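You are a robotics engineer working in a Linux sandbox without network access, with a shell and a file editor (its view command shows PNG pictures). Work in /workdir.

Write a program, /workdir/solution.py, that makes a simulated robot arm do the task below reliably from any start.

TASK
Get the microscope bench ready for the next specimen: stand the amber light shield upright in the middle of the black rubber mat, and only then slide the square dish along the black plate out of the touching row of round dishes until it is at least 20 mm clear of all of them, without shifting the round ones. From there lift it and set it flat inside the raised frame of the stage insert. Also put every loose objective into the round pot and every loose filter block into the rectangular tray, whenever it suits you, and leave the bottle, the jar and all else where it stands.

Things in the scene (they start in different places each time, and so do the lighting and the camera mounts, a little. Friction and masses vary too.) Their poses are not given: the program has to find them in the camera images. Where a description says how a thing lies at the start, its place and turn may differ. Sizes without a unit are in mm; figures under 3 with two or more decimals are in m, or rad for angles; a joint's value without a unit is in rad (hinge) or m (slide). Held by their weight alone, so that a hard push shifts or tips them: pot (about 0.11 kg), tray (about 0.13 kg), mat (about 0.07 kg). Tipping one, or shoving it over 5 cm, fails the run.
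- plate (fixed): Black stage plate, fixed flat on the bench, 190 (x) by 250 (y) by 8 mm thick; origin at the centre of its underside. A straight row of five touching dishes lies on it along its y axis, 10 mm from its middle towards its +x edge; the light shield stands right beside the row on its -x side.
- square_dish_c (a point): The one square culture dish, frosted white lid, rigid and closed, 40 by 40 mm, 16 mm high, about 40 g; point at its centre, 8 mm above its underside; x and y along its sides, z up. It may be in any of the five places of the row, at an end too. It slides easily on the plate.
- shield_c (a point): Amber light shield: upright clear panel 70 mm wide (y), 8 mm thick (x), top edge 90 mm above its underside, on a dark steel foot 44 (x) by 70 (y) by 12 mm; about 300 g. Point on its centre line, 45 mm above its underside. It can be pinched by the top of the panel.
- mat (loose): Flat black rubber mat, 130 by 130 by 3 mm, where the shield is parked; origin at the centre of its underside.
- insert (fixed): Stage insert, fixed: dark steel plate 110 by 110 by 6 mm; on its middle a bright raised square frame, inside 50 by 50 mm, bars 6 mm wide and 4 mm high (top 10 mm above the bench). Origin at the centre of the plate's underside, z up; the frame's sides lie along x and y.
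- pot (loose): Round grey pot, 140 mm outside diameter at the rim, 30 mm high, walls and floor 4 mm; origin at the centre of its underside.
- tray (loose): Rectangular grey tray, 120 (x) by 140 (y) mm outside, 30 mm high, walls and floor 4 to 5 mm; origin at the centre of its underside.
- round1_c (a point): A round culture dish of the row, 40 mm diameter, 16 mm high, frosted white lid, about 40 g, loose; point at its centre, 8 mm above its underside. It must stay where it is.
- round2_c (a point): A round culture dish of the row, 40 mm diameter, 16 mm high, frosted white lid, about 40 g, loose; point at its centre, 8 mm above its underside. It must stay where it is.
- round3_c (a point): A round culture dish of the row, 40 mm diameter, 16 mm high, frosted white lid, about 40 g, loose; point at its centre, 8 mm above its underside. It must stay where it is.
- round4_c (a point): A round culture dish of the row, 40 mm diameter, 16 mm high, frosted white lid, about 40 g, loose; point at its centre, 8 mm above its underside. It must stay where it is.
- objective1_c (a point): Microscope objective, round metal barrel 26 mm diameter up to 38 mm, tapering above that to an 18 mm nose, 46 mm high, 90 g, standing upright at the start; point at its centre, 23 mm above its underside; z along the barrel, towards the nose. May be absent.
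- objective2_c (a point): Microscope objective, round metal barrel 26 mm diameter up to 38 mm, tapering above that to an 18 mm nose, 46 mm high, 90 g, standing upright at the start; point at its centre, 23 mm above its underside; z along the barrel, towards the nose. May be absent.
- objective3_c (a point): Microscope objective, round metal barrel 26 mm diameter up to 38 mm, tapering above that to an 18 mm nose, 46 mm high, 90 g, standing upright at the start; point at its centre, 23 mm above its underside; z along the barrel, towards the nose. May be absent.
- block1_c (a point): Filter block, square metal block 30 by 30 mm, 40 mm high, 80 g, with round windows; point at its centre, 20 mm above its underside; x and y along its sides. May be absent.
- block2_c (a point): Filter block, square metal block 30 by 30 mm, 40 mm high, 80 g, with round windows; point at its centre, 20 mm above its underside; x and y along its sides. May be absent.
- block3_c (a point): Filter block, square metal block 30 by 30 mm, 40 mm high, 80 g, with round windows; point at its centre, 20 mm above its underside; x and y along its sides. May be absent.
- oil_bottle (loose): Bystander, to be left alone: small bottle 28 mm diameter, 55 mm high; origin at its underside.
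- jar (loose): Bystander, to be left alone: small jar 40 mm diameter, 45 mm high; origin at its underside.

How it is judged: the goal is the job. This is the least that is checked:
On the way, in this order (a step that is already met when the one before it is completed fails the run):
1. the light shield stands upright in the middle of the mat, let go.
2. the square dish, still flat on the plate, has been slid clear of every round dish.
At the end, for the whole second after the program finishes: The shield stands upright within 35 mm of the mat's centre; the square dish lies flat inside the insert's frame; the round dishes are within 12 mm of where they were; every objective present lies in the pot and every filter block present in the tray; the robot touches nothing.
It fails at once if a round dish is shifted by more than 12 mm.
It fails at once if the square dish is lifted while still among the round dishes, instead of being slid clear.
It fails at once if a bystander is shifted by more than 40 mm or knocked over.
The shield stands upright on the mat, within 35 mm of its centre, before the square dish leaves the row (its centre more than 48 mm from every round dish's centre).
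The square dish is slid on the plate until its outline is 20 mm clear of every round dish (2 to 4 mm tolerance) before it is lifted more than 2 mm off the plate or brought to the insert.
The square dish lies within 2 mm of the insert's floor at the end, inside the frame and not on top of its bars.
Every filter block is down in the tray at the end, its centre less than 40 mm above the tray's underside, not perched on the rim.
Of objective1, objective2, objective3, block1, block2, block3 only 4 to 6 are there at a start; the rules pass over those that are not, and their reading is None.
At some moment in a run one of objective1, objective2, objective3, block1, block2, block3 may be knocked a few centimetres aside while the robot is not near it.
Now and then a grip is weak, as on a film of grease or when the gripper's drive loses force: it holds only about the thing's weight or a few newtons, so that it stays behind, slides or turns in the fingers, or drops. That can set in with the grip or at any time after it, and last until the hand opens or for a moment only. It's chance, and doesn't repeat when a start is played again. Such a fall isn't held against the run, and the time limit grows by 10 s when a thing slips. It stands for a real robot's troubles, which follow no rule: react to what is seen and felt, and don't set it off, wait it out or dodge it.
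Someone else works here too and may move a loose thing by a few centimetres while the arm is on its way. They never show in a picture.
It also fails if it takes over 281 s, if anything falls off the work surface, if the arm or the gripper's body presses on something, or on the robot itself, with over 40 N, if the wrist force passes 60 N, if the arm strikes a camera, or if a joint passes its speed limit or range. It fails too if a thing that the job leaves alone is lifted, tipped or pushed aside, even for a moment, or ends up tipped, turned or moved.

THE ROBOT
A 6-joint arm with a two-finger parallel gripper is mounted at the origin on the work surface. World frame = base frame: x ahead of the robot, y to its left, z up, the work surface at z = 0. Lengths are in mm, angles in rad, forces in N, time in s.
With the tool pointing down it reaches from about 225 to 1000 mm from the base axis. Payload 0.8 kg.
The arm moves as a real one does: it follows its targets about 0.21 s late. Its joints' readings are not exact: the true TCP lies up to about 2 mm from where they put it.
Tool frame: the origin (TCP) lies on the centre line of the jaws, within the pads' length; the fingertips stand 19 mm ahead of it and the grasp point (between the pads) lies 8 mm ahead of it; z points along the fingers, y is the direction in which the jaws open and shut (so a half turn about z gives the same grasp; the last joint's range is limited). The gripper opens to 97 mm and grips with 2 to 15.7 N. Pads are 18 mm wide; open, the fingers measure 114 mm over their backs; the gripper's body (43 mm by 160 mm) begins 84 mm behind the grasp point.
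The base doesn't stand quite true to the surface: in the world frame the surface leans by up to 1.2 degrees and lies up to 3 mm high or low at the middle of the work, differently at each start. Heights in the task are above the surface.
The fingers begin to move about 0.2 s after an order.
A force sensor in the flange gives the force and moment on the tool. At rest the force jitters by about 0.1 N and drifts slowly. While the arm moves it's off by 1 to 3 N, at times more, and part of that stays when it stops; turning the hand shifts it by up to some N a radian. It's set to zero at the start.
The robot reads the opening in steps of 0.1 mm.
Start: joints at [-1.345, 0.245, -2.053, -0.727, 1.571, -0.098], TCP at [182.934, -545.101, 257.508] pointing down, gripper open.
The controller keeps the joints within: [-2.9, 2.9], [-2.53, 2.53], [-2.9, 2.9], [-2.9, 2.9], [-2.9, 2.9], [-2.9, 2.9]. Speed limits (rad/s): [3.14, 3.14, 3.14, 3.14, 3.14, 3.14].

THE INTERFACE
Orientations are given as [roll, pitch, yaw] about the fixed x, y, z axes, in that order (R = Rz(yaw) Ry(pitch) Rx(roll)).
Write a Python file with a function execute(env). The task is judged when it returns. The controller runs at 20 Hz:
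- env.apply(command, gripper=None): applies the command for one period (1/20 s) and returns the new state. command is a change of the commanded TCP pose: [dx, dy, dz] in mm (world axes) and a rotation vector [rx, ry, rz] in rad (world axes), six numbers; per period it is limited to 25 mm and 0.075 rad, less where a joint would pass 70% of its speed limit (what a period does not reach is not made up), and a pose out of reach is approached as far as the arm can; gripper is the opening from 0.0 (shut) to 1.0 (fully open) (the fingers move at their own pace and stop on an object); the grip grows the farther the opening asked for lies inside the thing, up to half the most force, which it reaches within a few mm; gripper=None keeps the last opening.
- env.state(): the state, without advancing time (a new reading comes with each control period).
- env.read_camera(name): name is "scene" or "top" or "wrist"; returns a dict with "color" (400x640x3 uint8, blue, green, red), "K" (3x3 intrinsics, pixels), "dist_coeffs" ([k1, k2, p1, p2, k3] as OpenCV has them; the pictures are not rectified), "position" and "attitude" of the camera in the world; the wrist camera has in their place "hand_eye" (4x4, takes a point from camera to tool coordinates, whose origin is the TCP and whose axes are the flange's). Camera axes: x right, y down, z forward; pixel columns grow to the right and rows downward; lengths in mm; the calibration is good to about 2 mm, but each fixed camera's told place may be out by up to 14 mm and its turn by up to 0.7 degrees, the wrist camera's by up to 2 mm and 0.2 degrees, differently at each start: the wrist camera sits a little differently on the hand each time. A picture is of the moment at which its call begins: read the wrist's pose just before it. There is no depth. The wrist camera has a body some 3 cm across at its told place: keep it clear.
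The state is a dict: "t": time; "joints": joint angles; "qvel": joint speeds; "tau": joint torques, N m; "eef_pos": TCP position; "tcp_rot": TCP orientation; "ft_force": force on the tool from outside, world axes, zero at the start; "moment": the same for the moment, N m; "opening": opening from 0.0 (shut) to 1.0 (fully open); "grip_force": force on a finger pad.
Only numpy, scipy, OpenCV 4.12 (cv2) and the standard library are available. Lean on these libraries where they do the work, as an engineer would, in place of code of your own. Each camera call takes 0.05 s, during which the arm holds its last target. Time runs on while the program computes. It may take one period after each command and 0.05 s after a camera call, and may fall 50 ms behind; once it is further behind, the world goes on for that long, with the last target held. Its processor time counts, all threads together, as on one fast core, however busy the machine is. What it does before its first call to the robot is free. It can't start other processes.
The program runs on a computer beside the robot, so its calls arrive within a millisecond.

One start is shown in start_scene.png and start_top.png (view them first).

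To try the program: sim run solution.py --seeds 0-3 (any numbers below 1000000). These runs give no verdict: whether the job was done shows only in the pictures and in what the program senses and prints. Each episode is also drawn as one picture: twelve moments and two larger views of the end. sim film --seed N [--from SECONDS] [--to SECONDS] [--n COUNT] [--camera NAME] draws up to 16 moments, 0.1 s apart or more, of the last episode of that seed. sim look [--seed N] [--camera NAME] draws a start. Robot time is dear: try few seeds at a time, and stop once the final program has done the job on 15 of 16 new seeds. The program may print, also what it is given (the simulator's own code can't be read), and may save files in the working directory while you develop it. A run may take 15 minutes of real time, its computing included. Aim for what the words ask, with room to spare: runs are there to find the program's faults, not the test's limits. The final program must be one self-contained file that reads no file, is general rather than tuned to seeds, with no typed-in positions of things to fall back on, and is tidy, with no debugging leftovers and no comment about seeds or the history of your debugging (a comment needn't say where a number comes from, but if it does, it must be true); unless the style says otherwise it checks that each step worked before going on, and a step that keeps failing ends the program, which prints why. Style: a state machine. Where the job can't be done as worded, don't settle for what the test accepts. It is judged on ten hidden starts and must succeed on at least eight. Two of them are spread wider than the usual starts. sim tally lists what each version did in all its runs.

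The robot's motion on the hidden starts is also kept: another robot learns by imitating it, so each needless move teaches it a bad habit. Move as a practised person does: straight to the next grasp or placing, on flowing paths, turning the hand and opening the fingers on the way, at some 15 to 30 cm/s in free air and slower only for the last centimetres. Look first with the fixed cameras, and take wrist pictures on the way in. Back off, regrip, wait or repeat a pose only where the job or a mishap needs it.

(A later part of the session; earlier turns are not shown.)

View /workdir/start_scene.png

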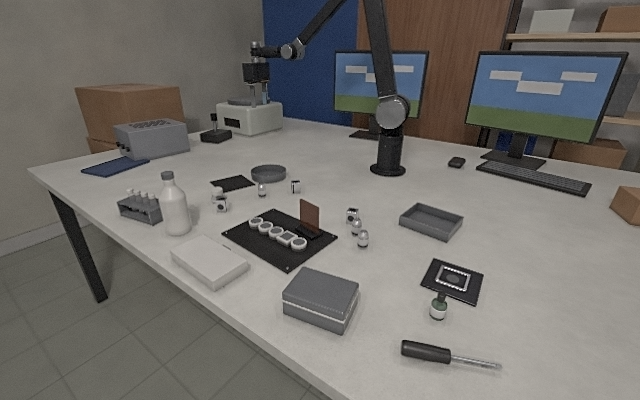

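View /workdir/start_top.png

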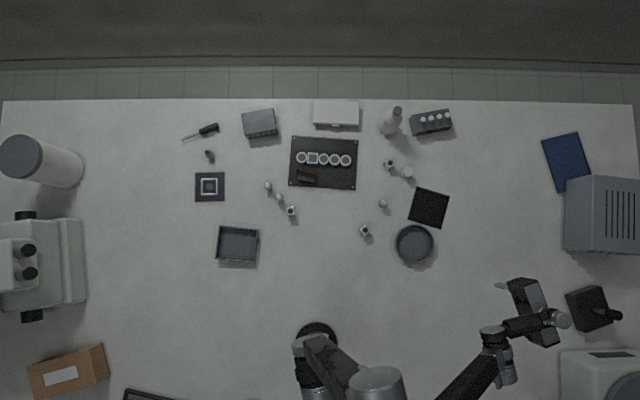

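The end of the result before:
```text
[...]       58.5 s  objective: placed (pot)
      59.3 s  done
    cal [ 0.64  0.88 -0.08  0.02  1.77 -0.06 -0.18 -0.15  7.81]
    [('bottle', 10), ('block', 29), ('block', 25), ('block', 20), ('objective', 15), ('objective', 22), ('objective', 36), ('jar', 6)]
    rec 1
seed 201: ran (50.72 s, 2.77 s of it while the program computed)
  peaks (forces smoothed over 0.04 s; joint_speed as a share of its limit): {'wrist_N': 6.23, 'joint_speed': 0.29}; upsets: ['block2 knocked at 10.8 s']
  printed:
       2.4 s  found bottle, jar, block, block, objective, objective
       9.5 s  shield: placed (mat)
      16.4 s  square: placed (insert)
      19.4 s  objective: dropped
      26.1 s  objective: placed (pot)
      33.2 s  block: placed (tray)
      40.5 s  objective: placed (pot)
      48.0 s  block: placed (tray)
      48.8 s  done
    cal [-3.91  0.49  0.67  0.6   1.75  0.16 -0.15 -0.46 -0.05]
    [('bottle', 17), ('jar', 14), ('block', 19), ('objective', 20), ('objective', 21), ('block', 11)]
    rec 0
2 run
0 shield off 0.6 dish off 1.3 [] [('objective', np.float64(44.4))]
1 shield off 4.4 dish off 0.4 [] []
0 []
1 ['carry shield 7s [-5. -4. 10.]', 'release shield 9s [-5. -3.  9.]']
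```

```bash
cd /workdir && md5sum solution.py && sim run solution.py --seeds 300-307 2>&1 | tee fin2.txt | grep -v "placed\|drawn\|printed"; cat > mon.py <<'E'
import cv2,glob,sys,os,numpy as np
L=[]
for s in range(int(sys.argv[1]),int(sys.argv[2])+1):
    im=cv2.imread(max(glob.glob('pics/film_*_%d.png'%s),key=os.path.getmtime))
    a=cv2.resize(im[780:1040,720:1100],(560,380),interpolation=cv2.INTER_CUBIC); b=cv2.resize(im[520:650,940:1180],(400,217),interpolation=cv2.INTER_CUBIC); c=cv2.resize(im[675:,:600],(217,163),interpolation=cv2.INTER_AREA)
    x=cv2.convertScaleAbs(np.hstack([a,np.vstack([b,np.hstack([c,np.zeros((163,183,3),np.uint8)])])]),alpha=1.3); cv2.putText(x,str(s),(5,22),0,.8,(0,255,255),2); L.append(x)
cv2.imwrite('a.png',np.vstack([np.hstack(L[i:i+2]) for i in range(0,len(L),2)]))
E
python3 mon.py 300 307
```

View /workdir/a.png

```text
cbef7a6d91e8a63dc75be23e9f57a24a  solution.py
seed 300: ran (57.02 s, 1.62 s of it while the program computed)
  peaks (forces smoothed over 0.04 s; joint_speed as a share of its limit): {'wrist_N': 8.51, 'joint_speed': 0.59}; upsets: ['mat was moved 15 mm at 7.6 s']
       1.7 s  found block, block, bottle, block, jar, objective, objective, objective
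      55.7 s  done
seed 301: ran (47.99 s, 1.84 s of it while the program computed)
  peaks (forces smoothed over 0.04 s; joint_speed as a share of its limit): {'wrist_N': 4.94, 'joint_speed': 0.36}; upsets: ['mat was moved 23 mm at 2.4 s']
       1.5 s  found block, block, jar, block, bottle, objective
      46.2 s  done
seed 302: ran (60.58 s, 2.17 s of it while the program computed)
  peaks (forces smoothed over 0.04 s; joint_speed as a share of its limit): {'wrist_N': 15.74, 'joint_speed': 0.54}; upsets: ['mat was moved 35 mm at 8.4 s']
       2.3 s  found block, bottle, block, block, objective, jar, objective, objective
      59.3 s  done
seed 303: ran (58.99 s, 1.74 s of it while the program computed)
  peaks (forces smoothed over 0.04 s; joint_speed as a share of its limit): {'wrist_N': 9.38, 'joint_speed': 0.51}
       1.8 s  found block, block, block, bottle, jar, objective, objective, objective
      57.7 s  done
seed 304: ran (61.76 s, 1.96 s of it while the program computed)
  peaks (forces smoothed over 0.04 s; joint_speed as a share of its limit): {'wrist_N': 7.6, 'joint_speed': 0.5}
       2.1 s  found block, block, block, bottle, jar, objective, objective, objective
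      40.3 s  block: dropped
      60.5 s  done
seed 305: ran (63.81 s, 1.81 s of it while the program computed)
  peaks (forces smoothed over 0.04 s; joint_speed as a share of its limit): {'wrist_N': 11.61, 'joint_speed': 0.41}; upsets: ['mat was moved 32 mm at 7.5 s', 'objective2 knocked at 18.1 s']
       1.9 s  found block, block, block, jar, objective, bottle, objective, objective
      26.0 s  objective: dropped
      62.5 s  done
seed 306: ran (56.89 s, 1.74 s of it while the program computed)
  peaks (forces smoothed over 0.04 s; joint_speed as a share of its limit): {'wrist_N': 11.79, 'joint_speed': 0.45}; upsets: ['mat was moved 31 mm at 7.4 s']
       1.8 s  found block, block, block, jar, bottle, objective, objective, objective
      55.6 s  done
seed 307: ran (47.78 s, 1.73 s of it while the program computed)
  peaks (forces smoothed over 0.04 s; joint_speed as a share of its limit): {'wrist_N': 13.74, 'joint_speed': 0.23}
       1.5 s  found block, block, bottle, block, objective
      32.9 s  block: dropped
      46.0 s  done
8 run
```

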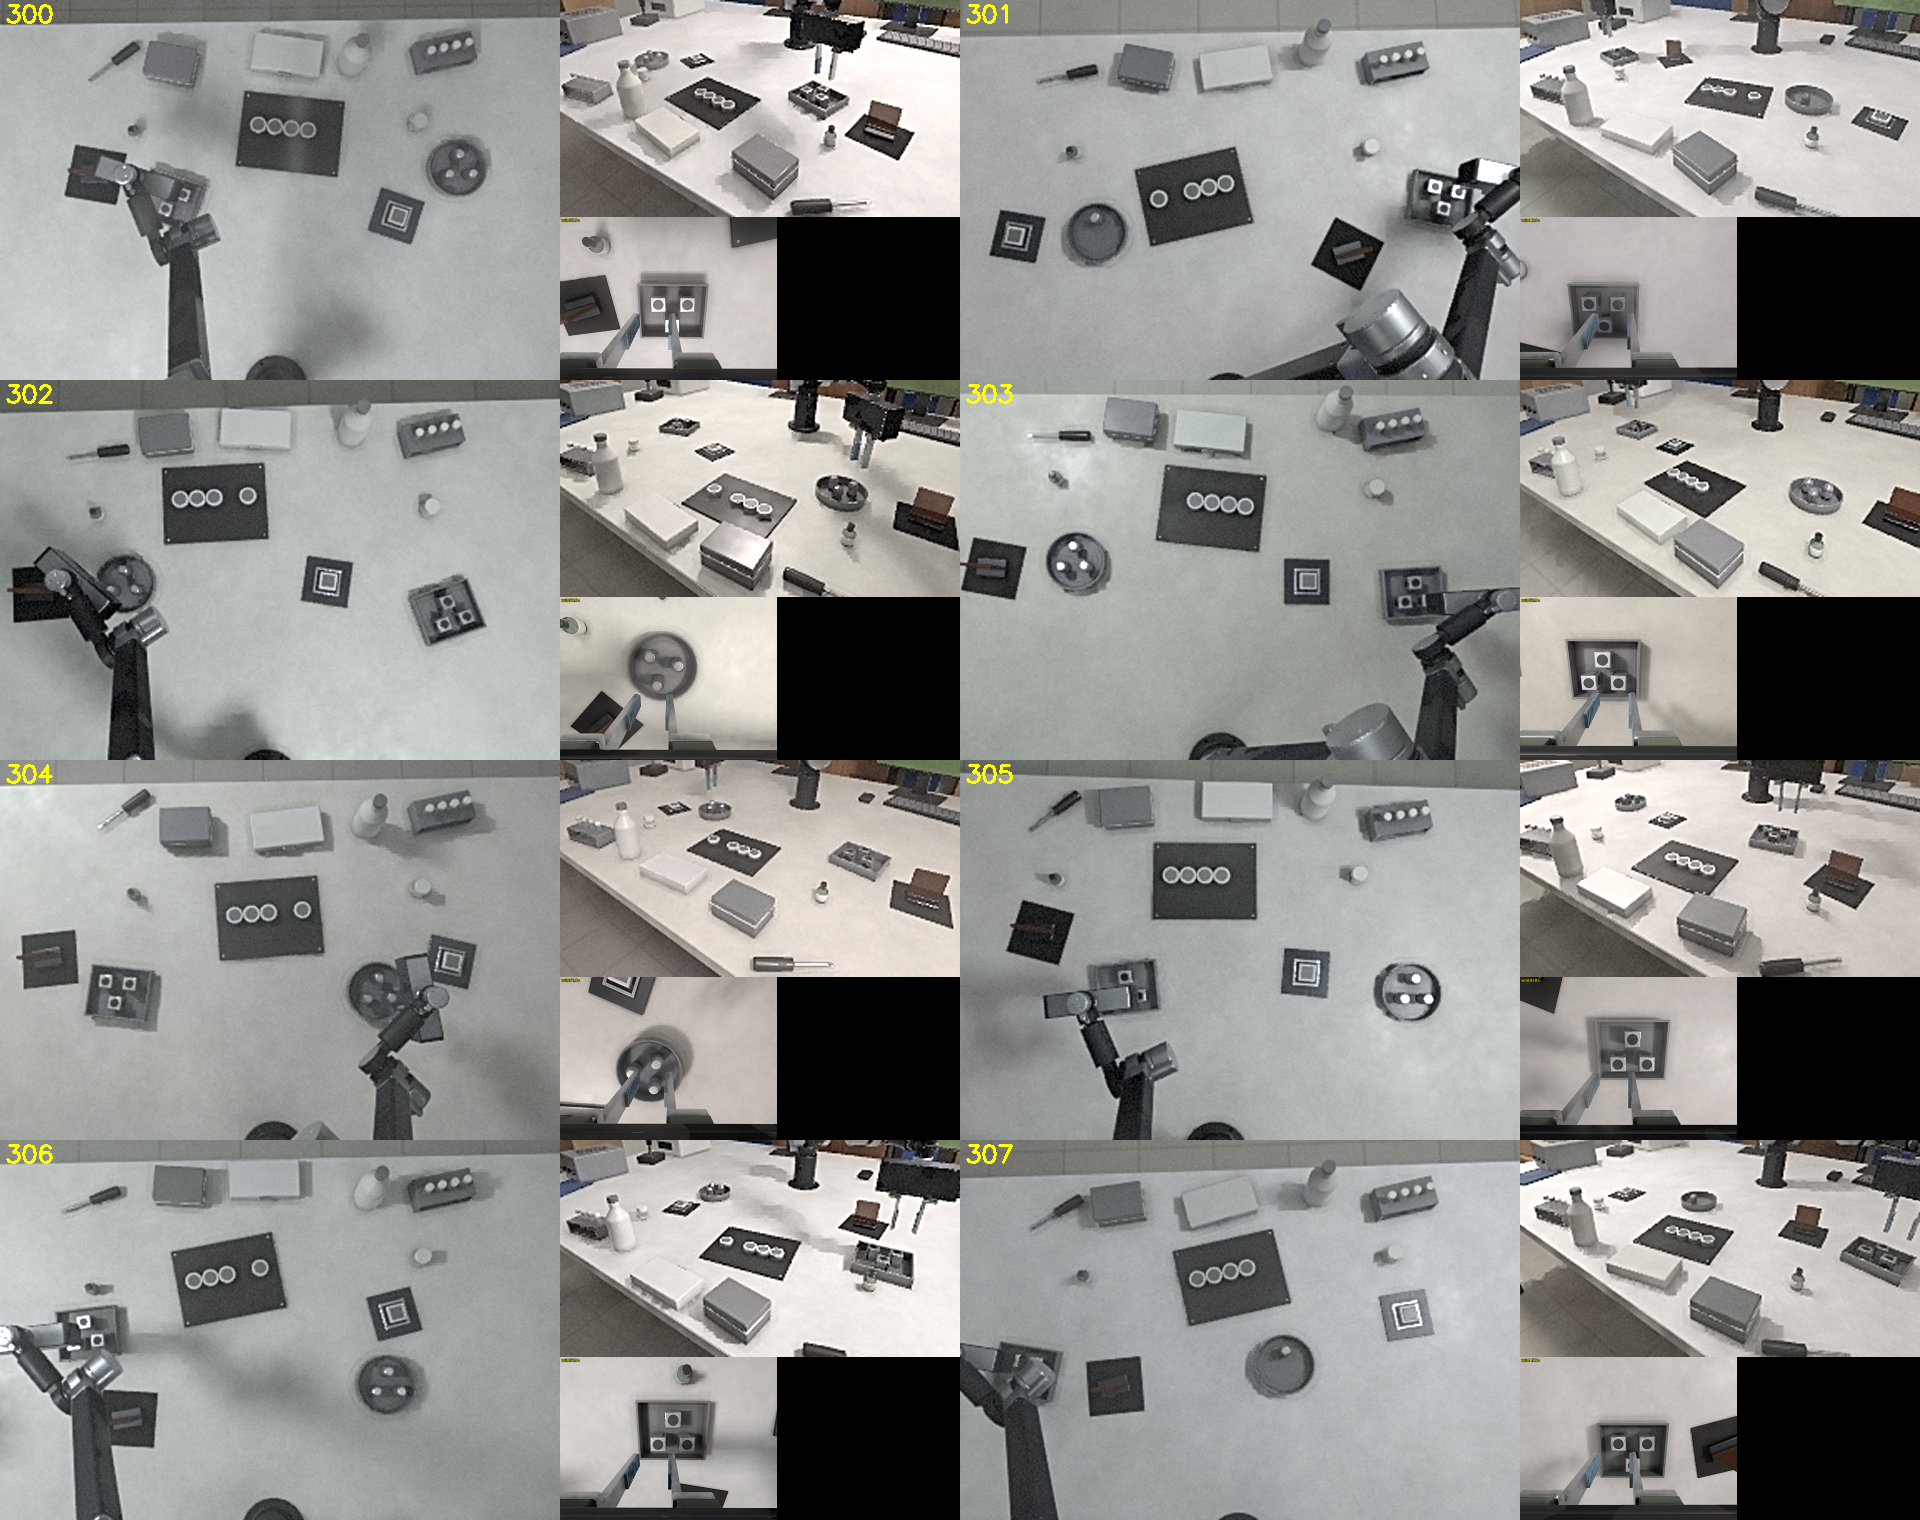

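```bash
cd /workdir && sim run solution.py --seeds 308-315 2>&1 | tee fin3.txt | grep -v "placed\|drawn\|printed"; python3 mon.py 308 315
```

View /workdir/a.png

```text
seed 308: ran (57.48 s, 1.53 s of it while the program computed)
  peaks (forces smoothed over 0.04 s; joint_speed as a share of its limit): {'wrist_N': 8.11, 'joint_speed': 0.5}; upsets: ['mat was moved 21 mm at 2.9 s', 'objective3 knocked at 49.9 s']
       1.6 s  found block, block, block, bottle, objective, objective, jar, objective
      56.2 s  done
seed 309: ran (54.28 s, 2.27 s of it while the program computed)
  peaks (forces smoothed over 0.04 s; joint_speed as a share of its limit): {'wrist_N': 8.75, 'joint_speed': 0.45}; upsets: ['objective1 knocked at 46.0 s']
       1.9 s  found block, bottle, block, objective, objective, objective
      21.3 s  block: dropped
      52.5 s  done
seed 310: ran (58.69 s, 2.54 s of it while the program computed)
  peaks (forces smoothed over 0.04 s; joint_speed as a share of its limit): {'wrist_N': 13.94, 'joint_speed': 0.4}
       2.6 s  found bottle, block, block, jar, block, objective, objective, objective
      57.4 s  done
seed 311: ran (42.53 s, 1.93 s of it while the program computed)
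  peaks (forces smoothed over 0.04 s; joint_speed as a share of its limit): {'wrist_N': 13.9, 'joint_speed': 0.4}
       1.7 s  found jar, bottle, block, objective, objective, objective
      40.8 s  done
seed 312: ran (58.64 s, 2.34 s of it while the program computed)
  peaks (forces smoothed over 0.04 s; joint_speed as a share of its limit): {'wrist_N': 16.39, 'joint_speed': 0.4}; upsets: ['mat was moved 31 mm at 3.9 s', 'objective2 knocked at 21.0 s']
       2.4 s  found block, bottle, block, block, jar, objective, objective, objective
      57.3 s  done
seed 313: ran (44.52 s, 2.37 s of it while the program computed)
  peaks (forces smoothed over 0.04 s; joint_speed as a share of its limit): {'wrist_N': 8.52, 'joint_speed': 0.43}; upsets: ['mat was moved 16 mm at 2.7 s']
       2.1 s  found bottle, block, block, objective, jar, objective
      42.8 s  done
seed 314: ran (51.18 s, 2.33 s of it while the program computed)
  peaks (forces smoothed over 0.04 s; joint_speed as a share of its limit): {'wrist_N': 14.28, 'joint_speed': 0.55}; upsets: ['mat was moved 18 mm at 3.0 s', 'objective3 knocked at 37.7 s']
       2.0 s  found block, bottle, objective, jar, objective, objective
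      39.3 s  block: touched
      49.3 s  done
seed 315: ran (57.82 s, 1.57 s of it while the program computed)
  peaks (forces smoothed over 0.04 s; joint_speed as a share of its limit): {'wrist_N': 11.67, 'joint_speed': 0.48}
       1.7 s  found block, block, bottle, block, objective, objective, objective, jar
      56.5 s  done
8 run
```

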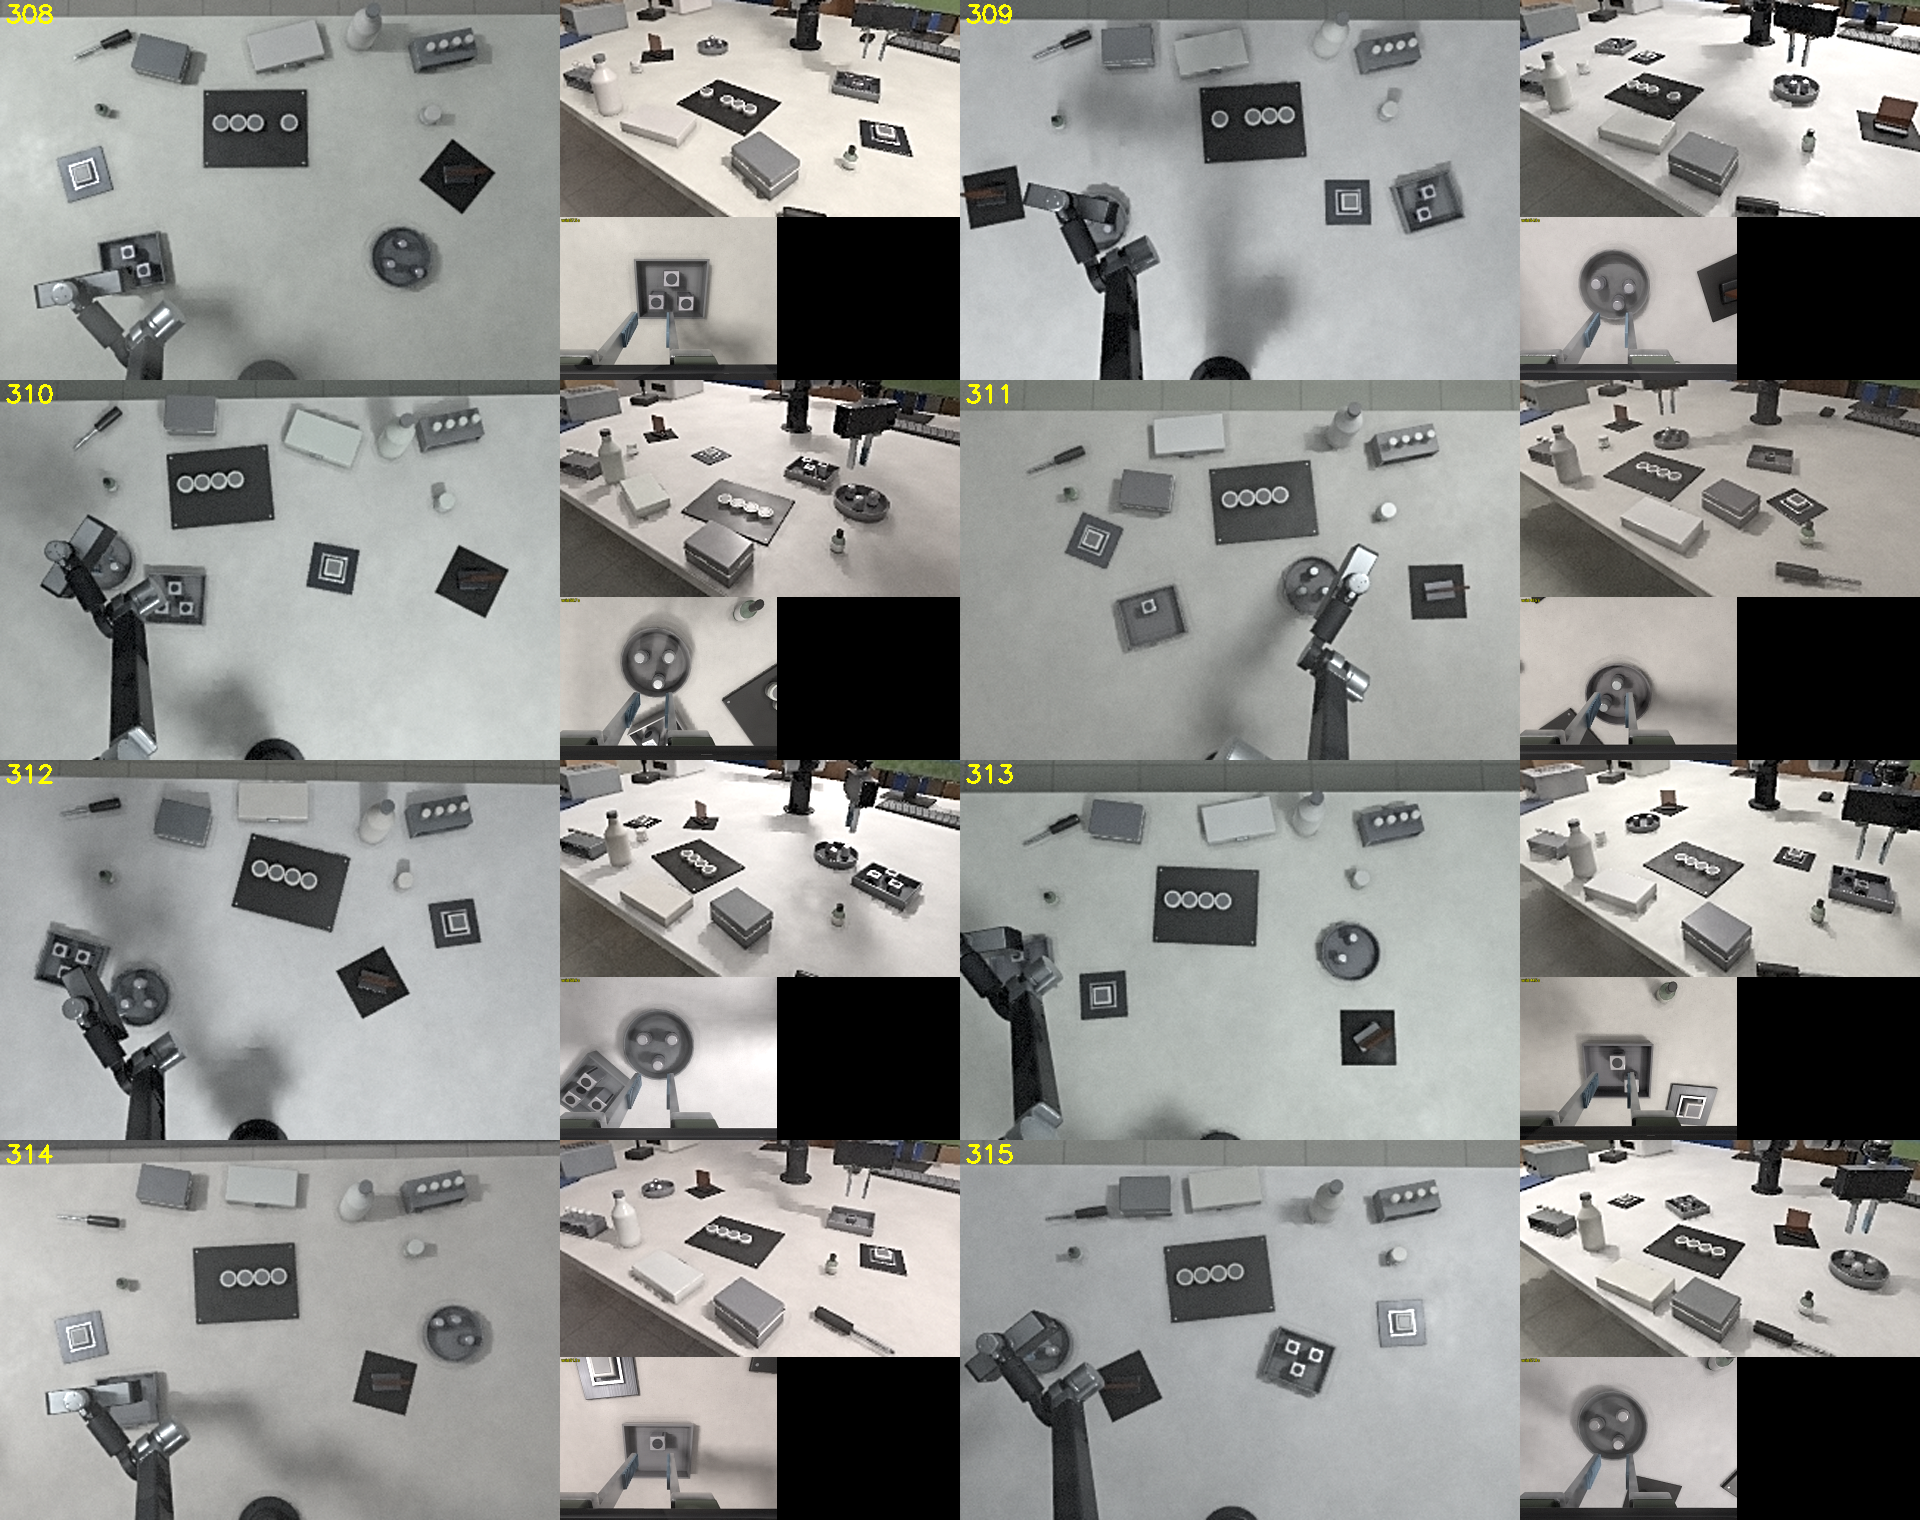

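```bash
cd /workdir && sim film --seed 314 --from 37.6 --to 42.1 --n 16 --camera wrist; md5sum solution.py; sim tally | tail -8; grep -n -i "seed\|debug\|open(\|pickle" solution.py
```

```text
picture: /workdir/pics/part_3_314.png
cbef7a6d91e8a63dc75be23e9f57a24a  solution.py
version 11, dev.py: 8 runs, on seeds 26-33; peak wrist force 33 N, highest fall 2 mm, largest shift of a thing to be left alone 0 mm
version 12, dev.py: 4 runs, on seeds 28-29,33-34; peak wrist force 18 N, highest fall 0 mm, largest shift of a thing to be left alone 0 mm
version 13, dev.py: 8 runs, on seeds 35-42; peak wrist force 17 N, highest fall 0 mm, largest shift of a thing to be left alone 0 mm
version 14, dev.py: 4 runs, on seeds 43-46; peak wrist force 14 N, highest fall 115 mm, largest shift of a thing to be left alone 0 mm
version 15, solution.py: 8 runs, on seeds 200-207; peak wrist force 14 N, highest fall 0 mm, largest shift of a thing to be left alone 0 mm
version 16, dev.py: 1 runs, on seeds 201; peak wrist force 6 N, highest fall 0 mm, largest shift of a thing to be left alone 0 mm
version 17, dev.py: 2 runs, on seeds 200-201; peak wrist force 10 N, highest fall 0 mm, largest shift of a thing to be left alone 0 mm
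version 18, solution.py as it stands: 16 runs, on seeds 300-315; peak wrist force 16 N, highest fall 0 mm, largest shift of a thing to be left alone 0 mm
```

View /workdir/pics/part_3_314.png

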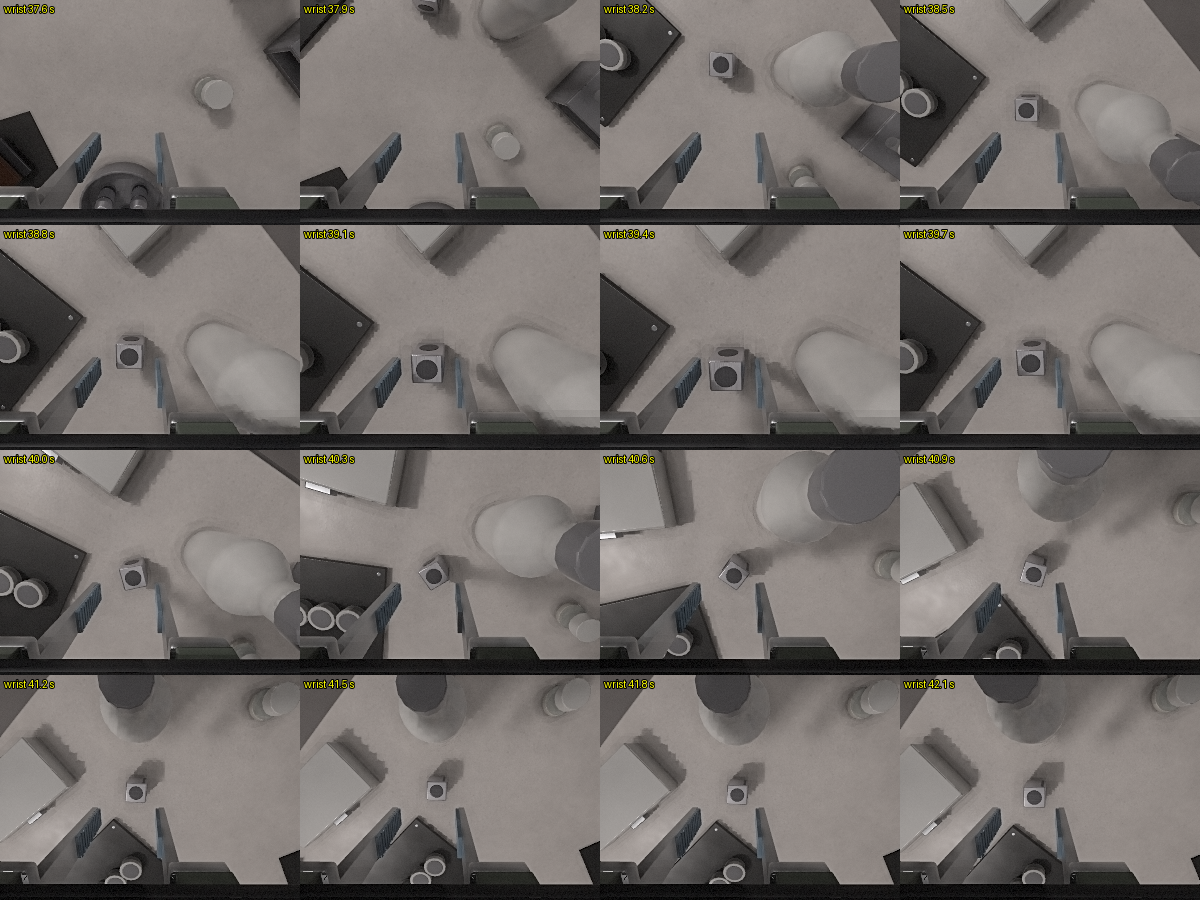

